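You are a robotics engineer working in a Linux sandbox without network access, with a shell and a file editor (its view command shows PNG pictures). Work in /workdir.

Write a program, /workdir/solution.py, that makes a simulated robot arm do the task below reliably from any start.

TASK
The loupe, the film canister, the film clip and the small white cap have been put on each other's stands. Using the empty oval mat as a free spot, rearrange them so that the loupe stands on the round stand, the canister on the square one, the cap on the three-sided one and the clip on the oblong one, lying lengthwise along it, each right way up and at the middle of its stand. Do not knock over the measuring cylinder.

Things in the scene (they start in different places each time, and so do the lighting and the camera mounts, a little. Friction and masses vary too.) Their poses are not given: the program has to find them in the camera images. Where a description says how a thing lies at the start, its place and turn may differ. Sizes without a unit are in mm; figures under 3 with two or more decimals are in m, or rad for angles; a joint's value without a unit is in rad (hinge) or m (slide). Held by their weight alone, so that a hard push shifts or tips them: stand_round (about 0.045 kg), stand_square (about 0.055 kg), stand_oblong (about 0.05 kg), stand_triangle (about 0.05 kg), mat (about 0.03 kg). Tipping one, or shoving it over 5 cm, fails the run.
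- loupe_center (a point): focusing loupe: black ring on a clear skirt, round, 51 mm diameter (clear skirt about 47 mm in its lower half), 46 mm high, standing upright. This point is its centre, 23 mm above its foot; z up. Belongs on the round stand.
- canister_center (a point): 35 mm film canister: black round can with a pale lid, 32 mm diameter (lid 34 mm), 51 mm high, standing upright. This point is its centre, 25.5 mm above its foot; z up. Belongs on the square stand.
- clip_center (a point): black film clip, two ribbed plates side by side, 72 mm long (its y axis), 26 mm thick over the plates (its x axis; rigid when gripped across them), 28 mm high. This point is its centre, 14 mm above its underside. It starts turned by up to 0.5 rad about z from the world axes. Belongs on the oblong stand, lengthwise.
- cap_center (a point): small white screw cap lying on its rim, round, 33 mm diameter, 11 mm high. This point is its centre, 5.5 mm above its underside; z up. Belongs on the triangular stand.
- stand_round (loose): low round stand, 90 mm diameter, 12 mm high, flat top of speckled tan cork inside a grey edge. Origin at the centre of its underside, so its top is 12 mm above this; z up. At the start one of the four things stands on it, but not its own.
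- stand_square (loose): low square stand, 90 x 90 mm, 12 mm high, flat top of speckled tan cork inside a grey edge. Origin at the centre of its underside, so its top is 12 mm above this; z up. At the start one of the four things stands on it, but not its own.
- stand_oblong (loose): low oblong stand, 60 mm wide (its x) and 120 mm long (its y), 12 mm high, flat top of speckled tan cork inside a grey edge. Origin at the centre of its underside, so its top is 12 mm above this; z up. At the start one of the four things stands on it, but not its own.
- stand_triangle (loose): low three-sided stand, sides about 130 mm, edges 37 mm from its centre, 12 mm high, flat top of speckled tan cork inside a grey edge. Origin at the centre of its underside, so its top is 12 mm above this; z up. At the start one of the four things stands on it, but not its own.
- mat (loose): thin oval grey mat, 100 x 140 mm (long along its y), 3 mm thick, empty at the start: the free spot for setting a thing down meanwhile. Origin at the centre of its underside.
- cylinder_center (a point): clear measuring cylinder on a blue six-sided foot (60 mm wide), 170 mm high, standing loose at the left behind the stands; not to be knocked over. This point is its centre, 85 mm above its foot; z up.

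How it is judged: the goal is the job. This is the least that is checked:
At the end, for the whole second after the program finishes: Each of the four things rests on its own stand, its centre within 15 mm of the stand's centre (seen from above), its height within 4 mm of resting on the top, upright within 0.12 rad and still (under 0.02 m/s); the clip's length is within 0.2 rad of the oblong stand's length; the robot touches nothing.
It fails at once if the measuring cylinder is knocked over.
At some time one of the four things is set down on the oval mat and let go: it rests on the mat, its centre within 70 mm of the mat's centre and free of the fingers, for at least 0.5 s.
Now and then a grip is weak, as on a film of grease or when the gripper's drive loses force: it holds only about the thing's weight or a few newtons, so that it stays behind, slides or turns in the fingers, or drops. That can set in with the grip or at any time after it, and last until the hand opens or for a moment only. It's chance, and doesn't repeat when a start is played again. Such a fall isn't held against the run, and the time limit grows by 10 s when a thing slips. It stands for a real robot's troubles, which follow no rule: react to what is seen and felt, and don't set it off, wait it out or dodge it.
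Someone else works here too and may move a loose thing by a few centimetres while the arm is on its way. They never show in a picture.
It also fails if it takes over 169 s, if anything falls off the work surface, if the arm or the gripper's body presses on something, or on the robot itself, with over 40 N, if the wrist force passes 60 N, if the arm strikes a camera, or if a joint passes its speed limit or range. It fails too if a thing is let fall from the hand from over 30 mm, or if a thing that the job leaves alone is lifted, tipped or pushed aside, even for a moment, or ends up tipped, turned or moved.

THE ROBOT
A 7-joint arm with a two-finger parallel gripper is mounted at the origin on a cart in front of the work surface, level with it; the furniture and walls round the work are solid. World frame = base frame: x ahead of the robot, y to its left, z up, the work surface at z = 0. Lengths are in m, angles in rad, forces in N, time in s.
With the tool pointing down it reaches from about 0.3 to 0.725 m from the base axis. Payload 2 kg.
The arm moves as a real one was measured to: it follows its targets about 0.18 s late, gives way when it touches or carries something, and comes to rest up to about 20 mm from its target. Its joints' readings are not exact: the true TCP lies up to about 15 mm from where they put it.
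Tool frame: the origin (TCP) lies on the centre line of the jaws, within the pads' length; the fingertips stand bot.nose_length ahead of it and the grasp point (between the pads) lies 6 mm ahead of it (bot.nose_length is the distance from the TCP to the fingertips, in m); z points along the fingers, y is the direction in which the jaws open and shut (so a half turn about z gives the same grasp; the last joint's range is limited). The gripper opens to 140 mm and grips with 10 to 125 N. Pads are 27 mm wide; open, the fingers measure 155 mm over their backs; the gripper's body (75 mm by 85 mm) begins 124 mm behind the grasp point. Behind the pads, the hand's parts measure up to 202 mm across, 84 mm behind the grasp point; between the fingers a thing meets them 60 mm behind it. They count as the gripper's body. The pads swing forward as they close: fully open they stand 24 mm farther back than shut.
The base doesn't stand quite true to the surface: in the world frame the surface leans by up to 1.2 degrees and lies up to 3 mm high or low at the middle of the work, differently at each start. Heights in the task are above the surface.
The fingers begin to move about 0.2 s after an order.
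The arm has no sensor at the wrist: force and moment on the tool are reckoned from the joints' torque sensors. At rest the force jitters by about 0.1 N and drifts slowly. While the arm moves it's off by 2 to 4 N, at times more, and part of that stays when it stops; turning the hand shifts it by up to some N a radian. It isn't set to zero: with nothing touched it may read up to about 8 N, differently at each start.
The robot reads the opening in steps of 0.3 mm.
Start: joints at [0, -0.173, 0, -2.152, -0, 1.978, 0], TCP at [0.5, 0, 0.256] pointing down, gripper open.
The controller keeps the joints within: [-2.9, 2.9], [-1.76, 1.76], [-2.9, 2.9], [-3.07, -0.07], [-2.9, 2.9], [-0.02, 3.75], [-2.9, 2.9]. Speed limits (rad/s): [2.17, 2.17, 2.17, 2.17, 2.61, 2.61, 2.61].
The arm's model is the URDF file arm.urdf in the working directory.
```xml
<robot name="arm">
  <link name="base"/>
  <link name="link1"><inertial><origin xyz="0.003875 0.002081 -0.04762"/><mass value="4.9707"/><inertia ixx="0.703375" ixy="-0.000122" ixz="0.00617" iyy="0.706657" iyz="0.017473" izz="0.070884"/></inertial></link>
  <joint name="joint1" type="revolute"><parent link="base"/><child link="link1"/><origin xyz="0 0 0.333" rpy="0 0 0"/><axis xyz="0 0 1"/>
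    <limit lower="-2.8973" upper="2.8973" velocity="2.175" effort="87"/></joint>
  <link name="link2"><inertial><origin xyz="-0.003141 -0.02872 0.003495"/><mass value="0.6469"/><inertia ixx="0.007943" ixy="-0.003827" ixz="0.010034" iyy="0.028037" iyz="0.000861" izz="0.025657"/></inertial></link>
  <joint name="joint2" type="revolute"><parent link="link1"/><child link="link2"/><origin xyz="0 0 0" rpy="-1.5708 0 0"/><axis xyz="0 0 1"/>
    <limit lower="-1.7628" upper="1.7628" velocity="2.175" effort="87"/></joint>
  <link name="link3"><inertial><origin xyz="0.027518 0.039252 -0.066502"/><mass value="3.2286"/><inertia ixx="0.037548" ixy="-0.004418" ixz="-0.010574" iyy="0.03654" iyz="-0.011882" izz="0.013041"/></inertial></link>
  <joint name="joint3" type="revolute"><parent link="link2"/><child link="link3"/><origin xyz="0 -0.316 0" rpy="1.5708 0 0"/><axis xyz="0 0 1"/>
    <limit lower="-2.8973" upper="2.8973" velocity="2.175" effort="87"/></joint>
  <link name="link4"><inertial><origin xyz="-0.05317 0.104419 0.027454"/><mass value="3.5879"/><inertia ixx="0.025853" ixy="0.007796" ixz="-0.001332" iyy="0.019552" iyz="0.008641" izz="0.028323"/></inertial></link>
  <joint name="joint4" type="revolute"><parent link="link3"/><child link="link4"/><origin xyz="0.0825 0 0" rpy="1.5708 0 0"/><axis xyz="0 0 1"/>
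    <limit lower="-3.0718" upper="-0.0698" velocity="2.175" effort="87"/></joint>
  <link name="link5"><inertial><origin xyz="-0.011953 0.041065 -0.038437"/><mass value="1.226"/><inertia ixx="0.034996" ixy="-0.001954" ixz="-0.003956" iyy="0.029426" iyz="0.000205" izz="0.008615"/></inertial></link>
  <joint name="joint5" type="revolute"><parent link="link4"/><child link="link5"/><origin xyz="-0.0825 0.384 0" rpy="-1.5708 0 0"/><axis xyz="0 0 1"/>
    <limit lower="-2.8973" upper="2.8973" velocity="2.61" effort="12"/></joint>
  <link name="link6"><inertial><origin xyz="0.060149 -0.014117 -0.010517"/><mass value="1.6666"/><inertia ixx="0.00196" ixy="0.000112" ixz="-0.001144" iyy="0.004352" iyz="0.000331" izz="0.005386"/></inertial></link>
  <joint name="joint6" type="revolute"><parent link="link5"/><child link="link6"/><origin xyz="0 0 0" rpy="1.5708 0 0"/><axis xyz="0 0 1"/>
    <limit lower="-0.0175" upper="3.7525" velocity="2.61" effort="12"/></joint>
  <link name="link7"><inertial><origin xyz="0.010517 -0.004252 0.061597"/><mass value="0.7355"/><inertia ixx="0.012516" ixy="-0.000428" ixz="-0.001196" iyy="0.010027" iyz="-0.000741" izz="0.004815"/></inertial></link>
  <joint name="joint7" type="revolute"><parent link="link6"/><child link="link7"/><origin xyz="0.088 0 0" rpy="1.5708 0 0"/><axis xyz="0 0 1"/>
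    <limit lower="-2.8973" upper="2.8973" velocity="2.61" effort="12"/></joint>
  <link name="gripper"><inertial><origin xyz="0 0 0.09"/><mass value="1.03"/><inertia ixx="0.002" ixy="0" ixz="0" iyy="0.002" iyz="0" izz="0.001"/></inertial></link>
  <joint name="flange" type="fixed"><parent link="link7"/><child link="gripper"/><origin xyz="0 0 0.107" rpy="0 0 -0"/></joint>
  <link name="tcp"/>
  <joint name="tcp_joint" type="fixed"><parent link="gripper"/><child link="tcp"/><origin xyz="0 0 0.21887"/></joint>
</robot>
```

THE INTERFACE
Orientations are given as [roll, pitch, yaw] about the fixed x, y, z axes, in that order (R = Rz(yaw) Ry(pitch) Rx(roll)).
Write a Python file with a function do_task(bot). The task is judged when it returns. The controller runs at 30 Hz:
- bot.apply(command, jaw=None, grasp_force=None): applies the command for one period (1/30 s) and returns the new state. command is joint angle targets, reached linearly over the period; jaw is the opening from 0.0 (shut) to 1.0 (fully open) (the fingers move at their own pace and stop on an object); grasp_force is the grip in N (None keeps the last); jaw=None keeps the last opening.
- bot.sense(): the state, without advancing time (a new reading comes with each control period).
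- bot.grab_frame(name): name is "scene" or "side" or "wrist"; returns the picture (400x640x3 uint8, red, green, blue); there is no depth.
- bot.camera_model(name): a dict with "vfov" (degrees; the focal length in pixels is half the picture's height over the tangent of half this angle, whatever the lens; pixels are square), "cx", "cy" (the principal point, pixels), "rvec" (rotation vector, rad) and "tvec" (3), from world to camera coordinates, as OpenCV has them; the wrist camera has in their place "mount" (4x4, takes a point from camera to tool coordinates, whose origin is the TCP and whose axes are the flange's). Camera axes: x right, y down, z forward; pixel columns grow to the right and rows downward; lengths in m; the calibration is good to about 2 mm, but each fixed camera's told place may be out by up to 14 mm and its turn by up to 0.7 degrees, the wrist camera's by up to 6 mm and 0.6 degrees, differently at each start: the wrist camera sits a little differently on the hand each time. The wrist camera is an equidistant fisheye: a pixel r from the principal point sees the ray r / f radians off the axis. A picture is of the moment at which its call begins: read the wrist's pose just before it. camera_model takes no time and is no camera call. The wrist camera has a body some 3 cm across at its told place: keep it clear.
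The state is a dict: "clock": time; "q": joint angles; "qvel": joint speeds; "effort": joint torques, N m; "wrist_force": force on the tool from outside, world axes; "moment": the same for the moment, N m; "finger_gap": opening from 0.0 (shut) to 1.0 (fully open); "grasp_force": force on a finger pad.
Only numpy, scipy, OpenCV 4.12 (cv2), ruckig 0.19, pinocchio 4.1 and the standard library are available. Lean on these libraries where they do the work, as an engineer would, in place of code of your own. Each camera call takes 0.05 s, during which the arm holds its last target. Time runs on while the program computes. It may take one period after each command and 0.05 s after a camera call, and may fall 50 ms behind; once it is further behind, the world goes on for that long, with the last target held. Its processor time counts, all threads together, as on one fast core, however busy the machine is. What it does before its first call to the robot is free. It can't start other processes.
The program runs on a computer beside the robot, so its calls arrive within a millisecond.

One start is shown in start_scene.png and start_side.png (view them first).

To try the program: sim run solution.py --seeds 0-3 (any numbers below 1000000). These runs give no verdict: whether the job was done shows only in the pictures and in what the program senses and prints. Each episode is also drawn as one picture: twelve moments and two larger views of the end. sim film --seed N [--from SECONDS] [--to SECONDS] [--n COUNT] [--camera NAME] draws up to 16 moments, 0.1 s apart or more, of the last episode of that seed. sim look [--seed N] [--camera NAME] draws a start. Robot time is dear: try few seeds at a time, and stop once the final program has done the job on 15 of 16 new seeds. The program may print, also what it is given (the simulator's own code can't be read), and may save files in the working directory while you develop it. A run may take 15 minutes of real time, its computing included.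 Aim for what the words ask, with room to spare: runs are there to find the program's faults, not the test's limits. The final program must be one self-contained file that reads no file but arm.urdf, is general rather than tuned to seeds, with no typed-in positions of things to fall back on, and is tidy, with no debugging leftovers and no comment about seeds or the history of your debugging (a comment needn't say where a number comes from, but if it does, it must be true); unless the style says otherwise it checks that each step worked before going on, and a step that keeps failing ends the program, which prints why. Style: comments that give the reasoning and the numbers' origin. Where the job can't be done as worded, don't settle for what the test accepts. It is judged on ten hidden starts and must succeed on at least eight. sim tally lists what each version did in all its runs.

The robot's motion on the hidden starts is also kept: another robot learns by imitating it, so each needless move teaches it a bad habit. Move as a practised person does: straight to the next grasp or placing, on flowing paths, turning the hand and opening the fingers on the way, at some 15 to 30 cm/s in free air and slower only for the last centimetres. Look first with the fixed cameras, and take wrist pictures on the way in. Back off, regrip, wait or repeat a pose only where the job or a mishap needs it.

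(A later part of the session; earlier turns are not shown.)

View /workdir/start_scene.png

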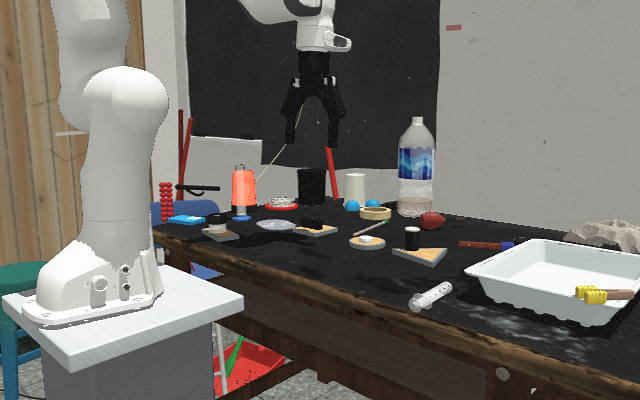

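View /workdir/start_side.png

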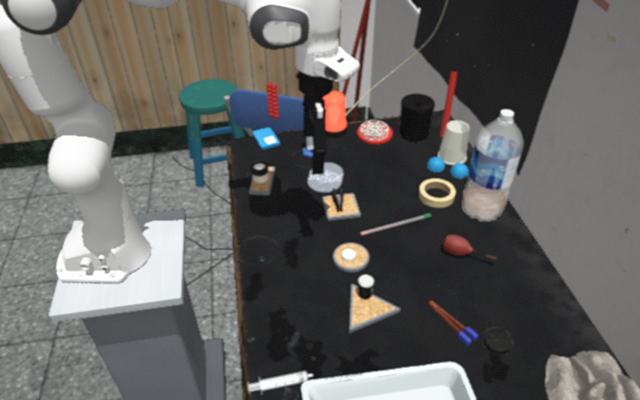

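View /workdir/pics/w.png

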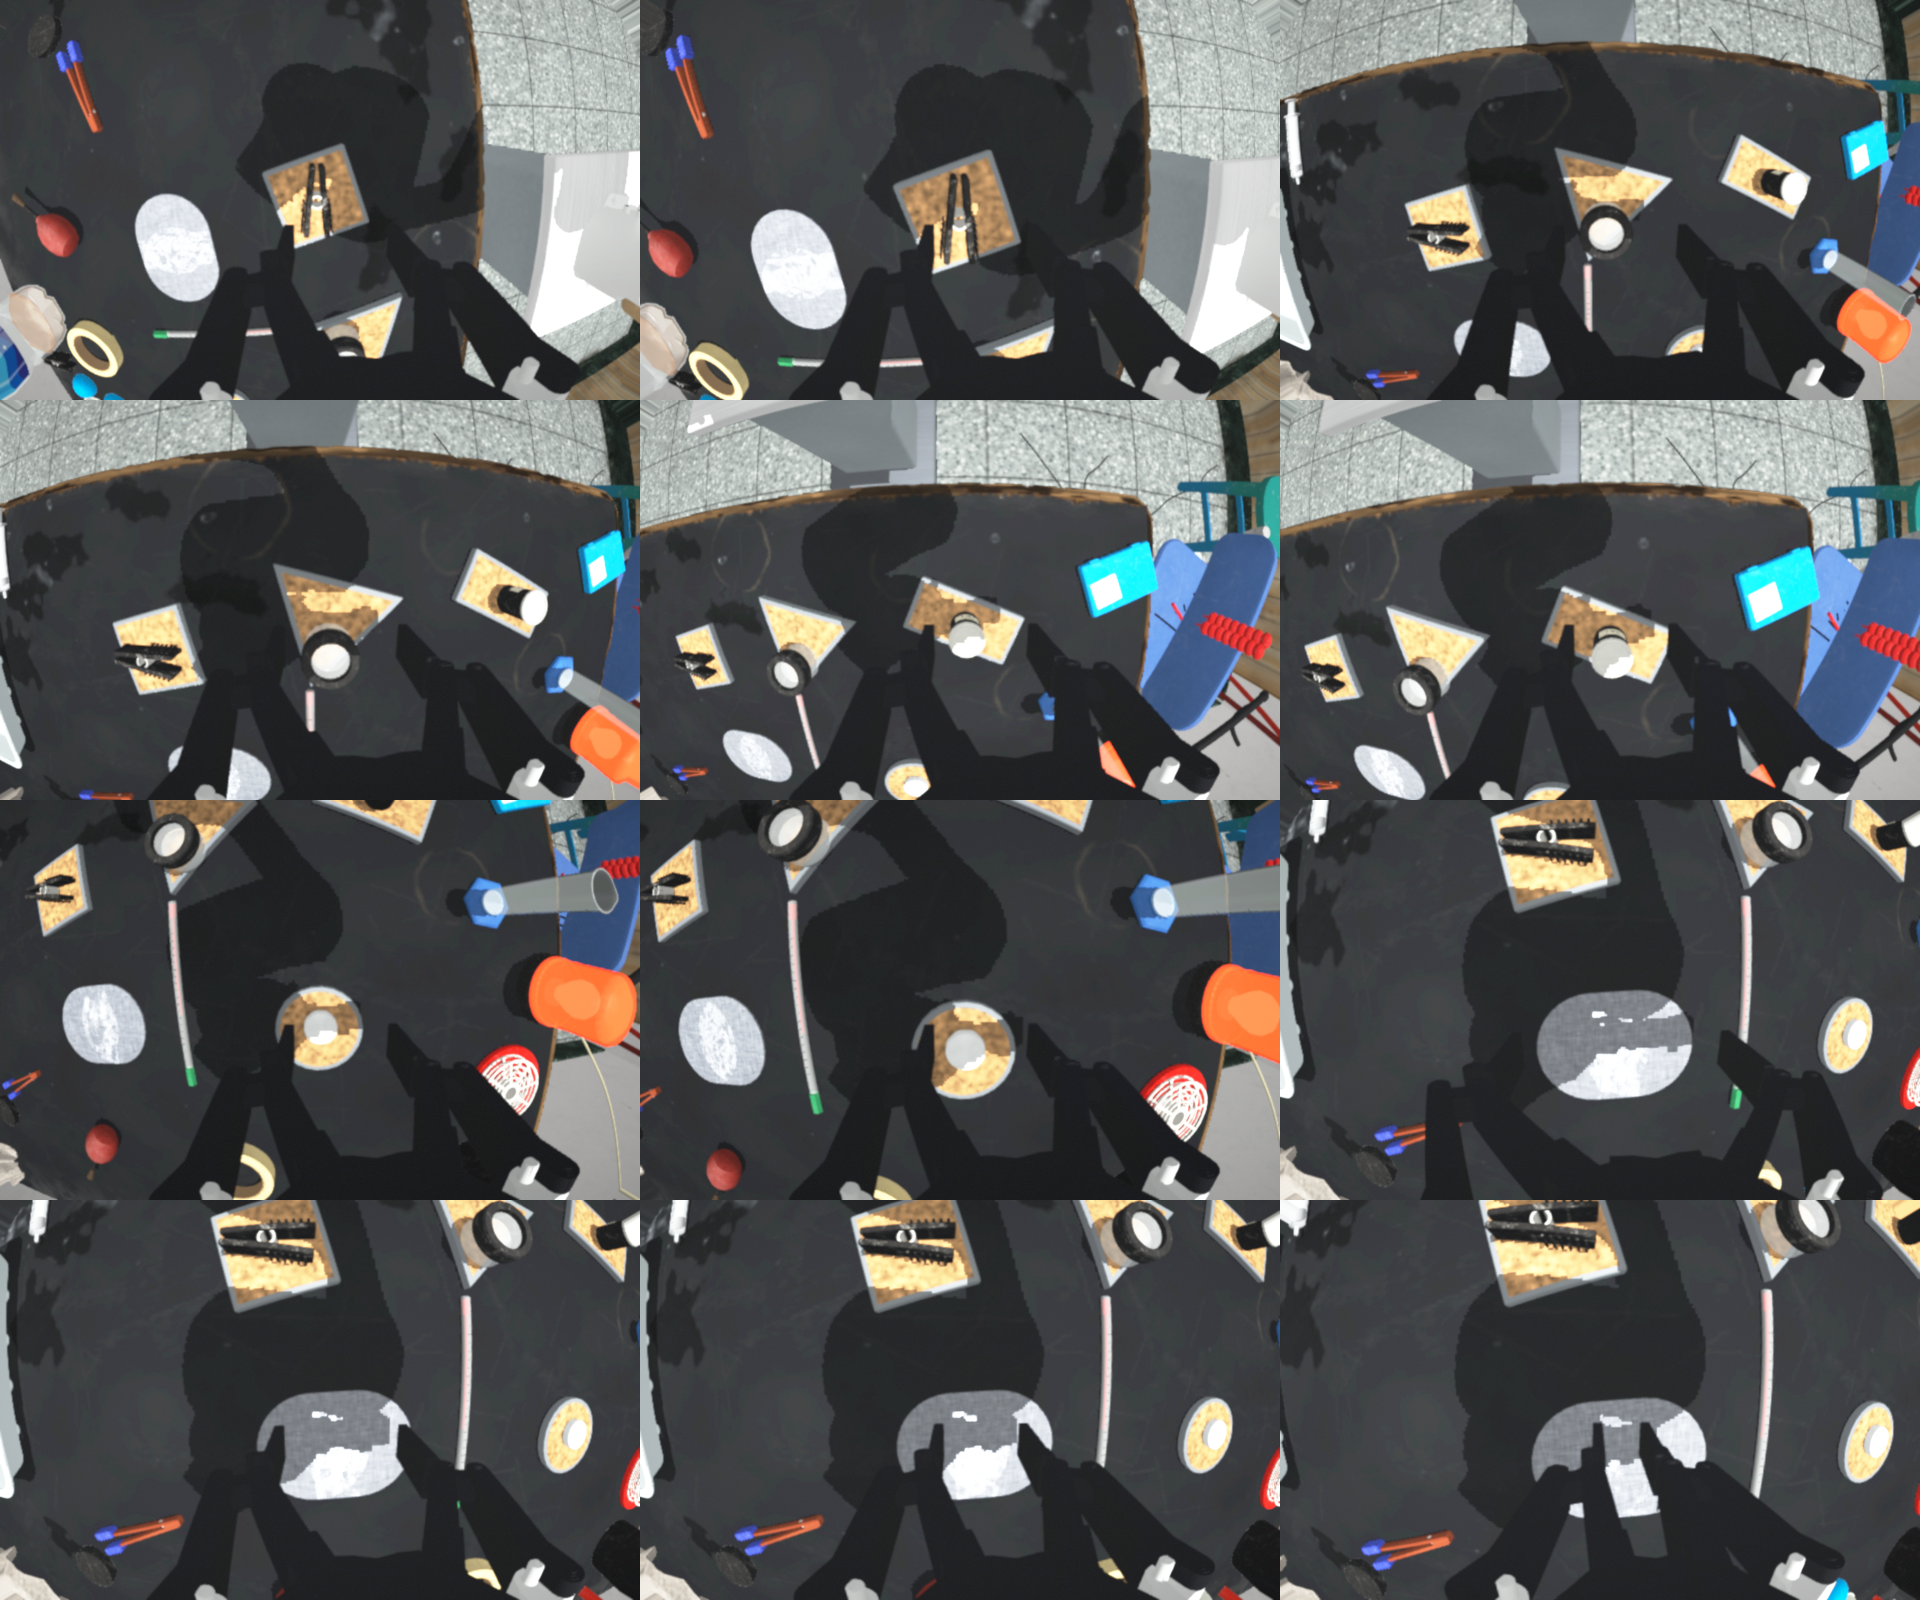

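```bash
cd /workdir; cat > v2.py <<'E'
from probe2 import *
import cv2,glob
np.set_printoptions(precision=4,suppress=True,linewidth=200)
L,I,c=pickle.load(open('data/p2.pkl','rb'))
L=[l for l in L if l[1]['clock']<27.2]
t=np.array([s['clock'] for q,s in L]);U=np.array([q for q,s in L]);Q=np.array([s['q'] for q,s in L]);V=np.array([s['qvel'] for q,s in L])
A=np.gradient(V,t,axis=0)
for j in (0,1,3,5,6):
  for d in (0,.017,.033,.05,.067,.083,.1):
    e=np.interp(t-d,t,U[:,j])-Q[:,j];k=abs(V[:,j])>.02
    X=np.c_[V[:,j],A[:,j],np.sign(V[:,j]),np.ones(len(t))][k]
    w=np.linalg.lstsq(X,e[k],rcond=None)[0];print(j,d,w,'%.4f'%np.std(X@w-e[k]))
def ortho(i,cx,cy,z,h=.07,r=.00025):
    s,im=I[i];xs=np.arange(-h,h,r)
    P=np.stack([*np.meshgrid(xs+cx,xs+cy,indexing='ij'),np.full((len(xs),len(xs)),z)],-1)
    f=200/np.tan(np.radians(c['vfov'])/2);T=fk(s['q'])@c['mount'];p=(P-T[:3,3])@T[:3,:3];print(T[:3,3])
    r=np.hypot(p[...,0],p[...,1]);k=f*np.arctan2(r,p[...,2])/r
    return cv2.remap(im,(k*p[...,0]+c['cx']).astype('f'),(k*p[...,1]+c['cy']).astype('f'),cv2.INTER_CUBIC)
o=[ortho(1,.475,-.14,.047),ortho(4,.47,.04,.066),ortho(6,.42,.249,.071),ortho(15,.475,-.14,.047),ortho(15,.47,.04,.066),ortho(8,.662,.182,.02)]
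cv2.imwrite('pics/w.png',np.vstack([np.hstack(o[:3]),np.hstack(o[3:])])[...,::-1])
D=[pickle.load(open(f,'rb')) for f in sorted(glob.glob('data/start_*'))]
o=[cv2.convertScaleAbs(d['wrist'][205:305,170:500],alpha=3) for d in D[:4]]+[I[k][1][205:305,170:500] for k in (11,12,13,14)]
cv2.imwrite('pics/o1.png',cv2.resize(np.hstack([np.vstack(o[:4]),np.vstack(o[4:])]),None,fx=2.8,fy=2.8,interpolation=cv2.INTER_CUBIC)[...,::-1])
E
python3 v2.py
```

View /workdir/pics/w.png

View /workdir/pics/o1.png

```text
0 0 [0.1399 0.0144 0.0138 0.0029] 0.0028
0 0.017 [0.1261 0.0123 0.0131 0.0028] 0.0027
0 0.033 [0.113  0.0103 0.0124 0.0027] 0.0027
0 0.05 [0.0985 0.0086 0.0119 0.0026] 0.0027
0 0.067 [0.084  0.007  0.0113 0.0025] 0.0027
0 0.083 [0.0699 0.0058 0.0108 0.0024] 0.0027
0 0.1 [0.0549 0.0046 0.0103 0.0023] 0.0027
1 0 [ 0.2519  0.0266  0.0075 -0.0232] 0.0105
1 0.017 [ 0.2384  0.0237  0.0075 -0.0234] 0.0100
1 0.033 [ 0.2258  0.021   0.0075 -0.0235] 0.0096
1 0.05 [ 0.2115  0.0183  0.0075 -0.0237] 0.0093
1 0.067 [ 0.1971  0.0156  0.0075 -0.0238] 0.0090
1 0.083 [ 0.1829  0.0134  0.0076 -0.0239] 0.0089
1 0.1 [ 0.1677  0.011   0.0076 -0.024 ] 0.0087
3 0 [ 0.2346  0.018   0.0144 -0.0035] 0.0127
3 0.017 [ 0.2203  0.0148  0.0139 -0.0039] 0.0125
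3 0.033 [ 0.207   0.0117  0.0135 -0.0043] 0.0123
3 0.05 [ 0.192   0.0089  0.0131 -0.0047] 0.0122
3 0.067 [ 0.1769  0.0061  0.0127 -0.005 ] 0.0120
3 0.083 [ 0.1621  0.0038  0.0124 -0.0053] 0.0120
3 0.1 [ 0.1463  0.0014  0.0121 -0.0056] 0.0119
5 0 [ 0.1696  0.0126  0.0284 -0.0103] 0.0043
5 0.017 [ 0.1558  0.0106  0.0284 -0.0104] 0.0040
5 0.033 [ 0.1428  0.0088  0.0283 -0.0105] 0.0037
5 0.05 [ 0.1279  0.007   0.0283 -0.0105] 0.0036
5 0.067 [ 0.1131  0.0052  0.0282 -0.0106] 0.0035
5 0.083 [ 0.0983  0.0037  0.0282 -0.0107] 0.0034
5 0.1 [ 0.0826  0.002   0.0281 -0.0107] 0.0034
6 0 [0.1744 0.0128 0.0184 0.0026] 0.0045
6 0.017 [0.1585 0.0102 0.0179 0.0025] 0.0040
6 0.033 [0.1435 0.0078 0.0175 0.0024] 0.0037
6 0.05 [0.1271 0.0057 0.0172 0.0023] 0.0035
6 0.067 [0.1107 0.0036 0.0169 0.0022] 0.0033
6 0.083 [0.0949 0.0021 0.0167 0.0021] 0.0033
6 0.1 [0.0781 0.0005 0.0166 0.0021] 0.0033
[ 0.496  -0.2227  0.2787]
[0.3853 0.0257 0.3073]
[0.3478 0.2294 0.3071]
[ 0.5745 -0.1217  0.2328]
[ 0.5745 -0.1217  0.2328]
[0.5863 0.1652 0.2701]
```

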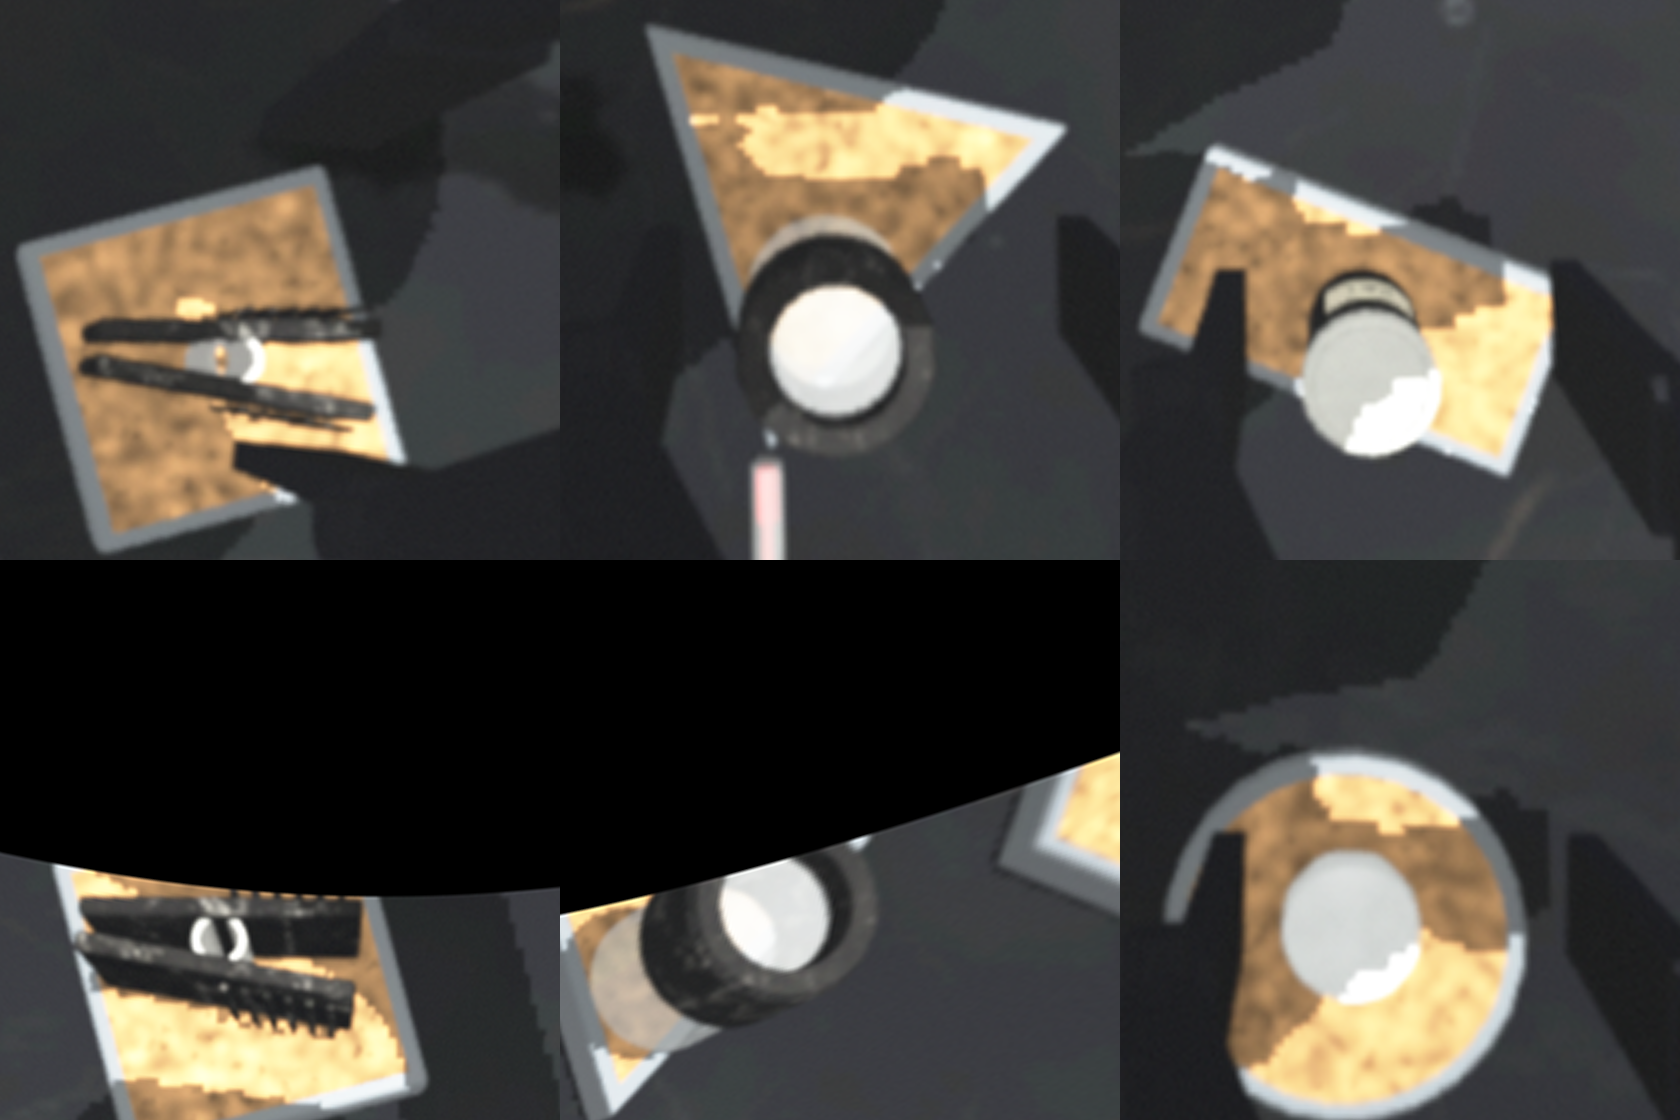

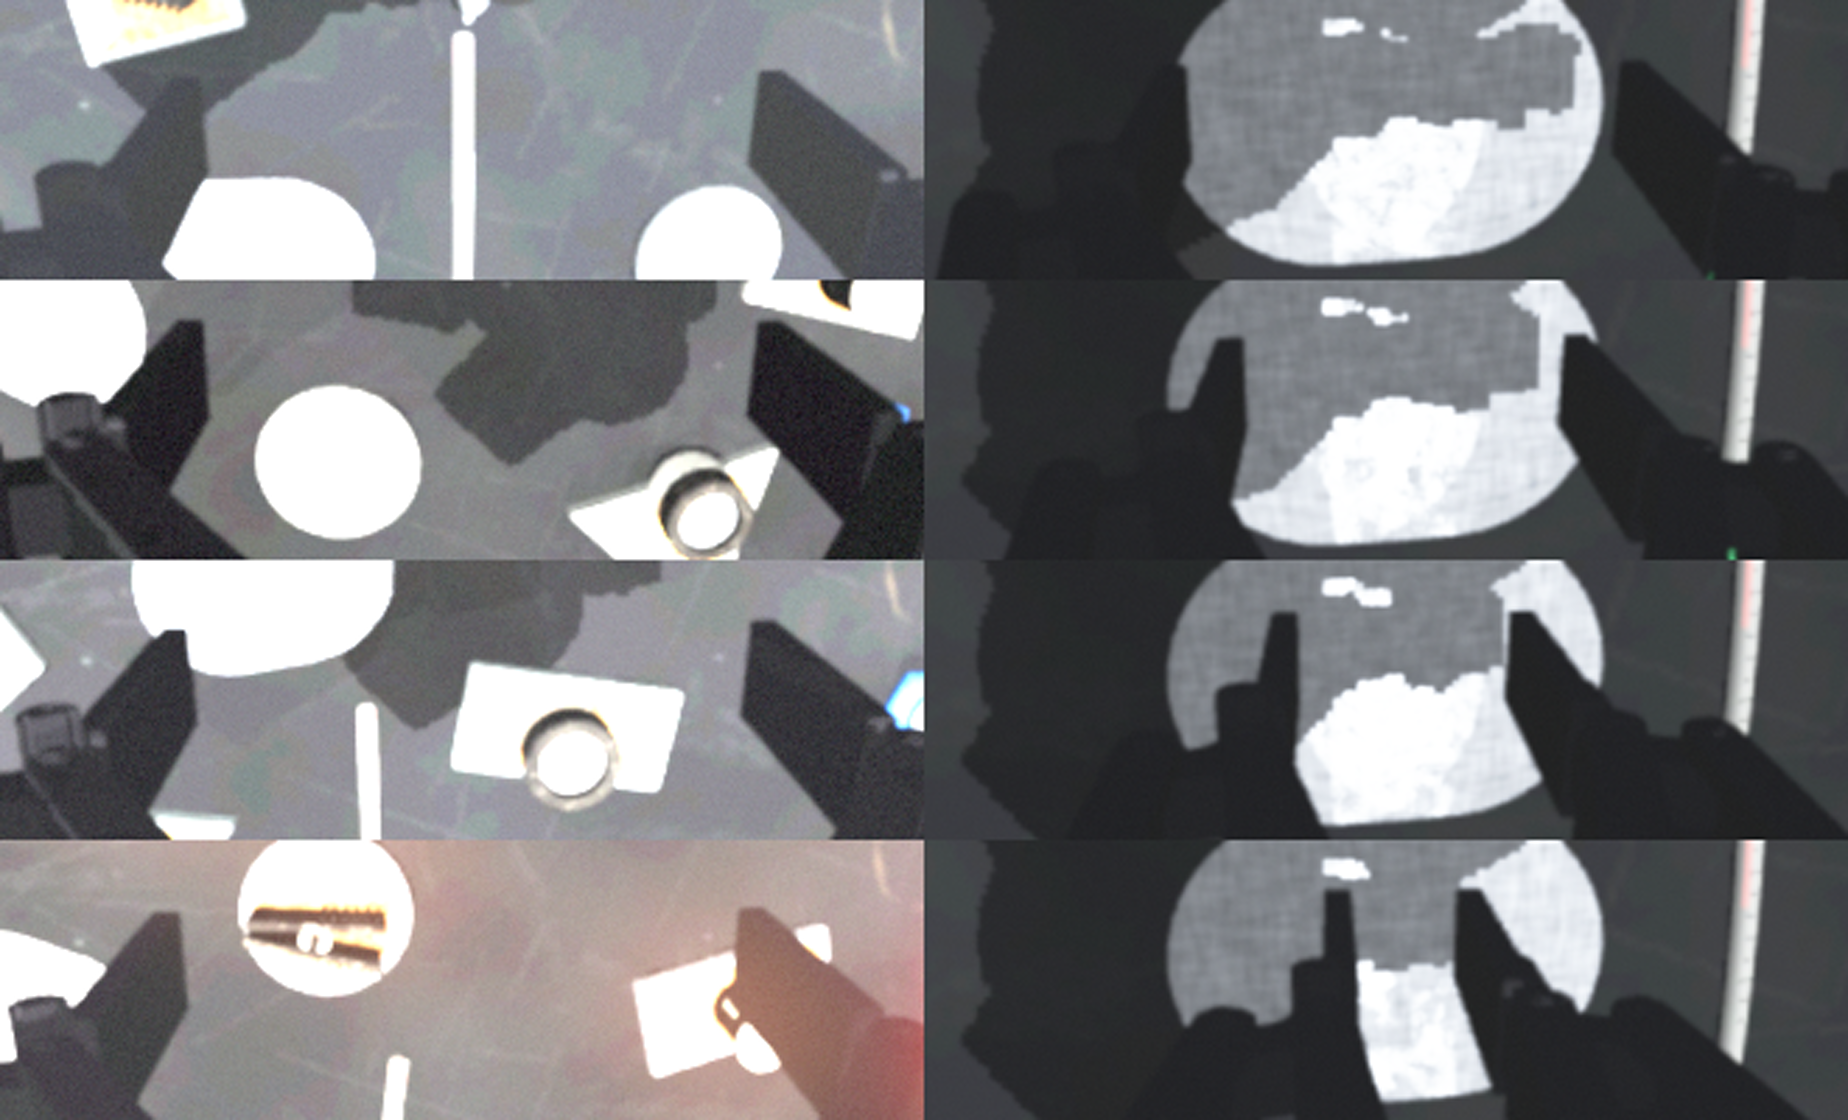

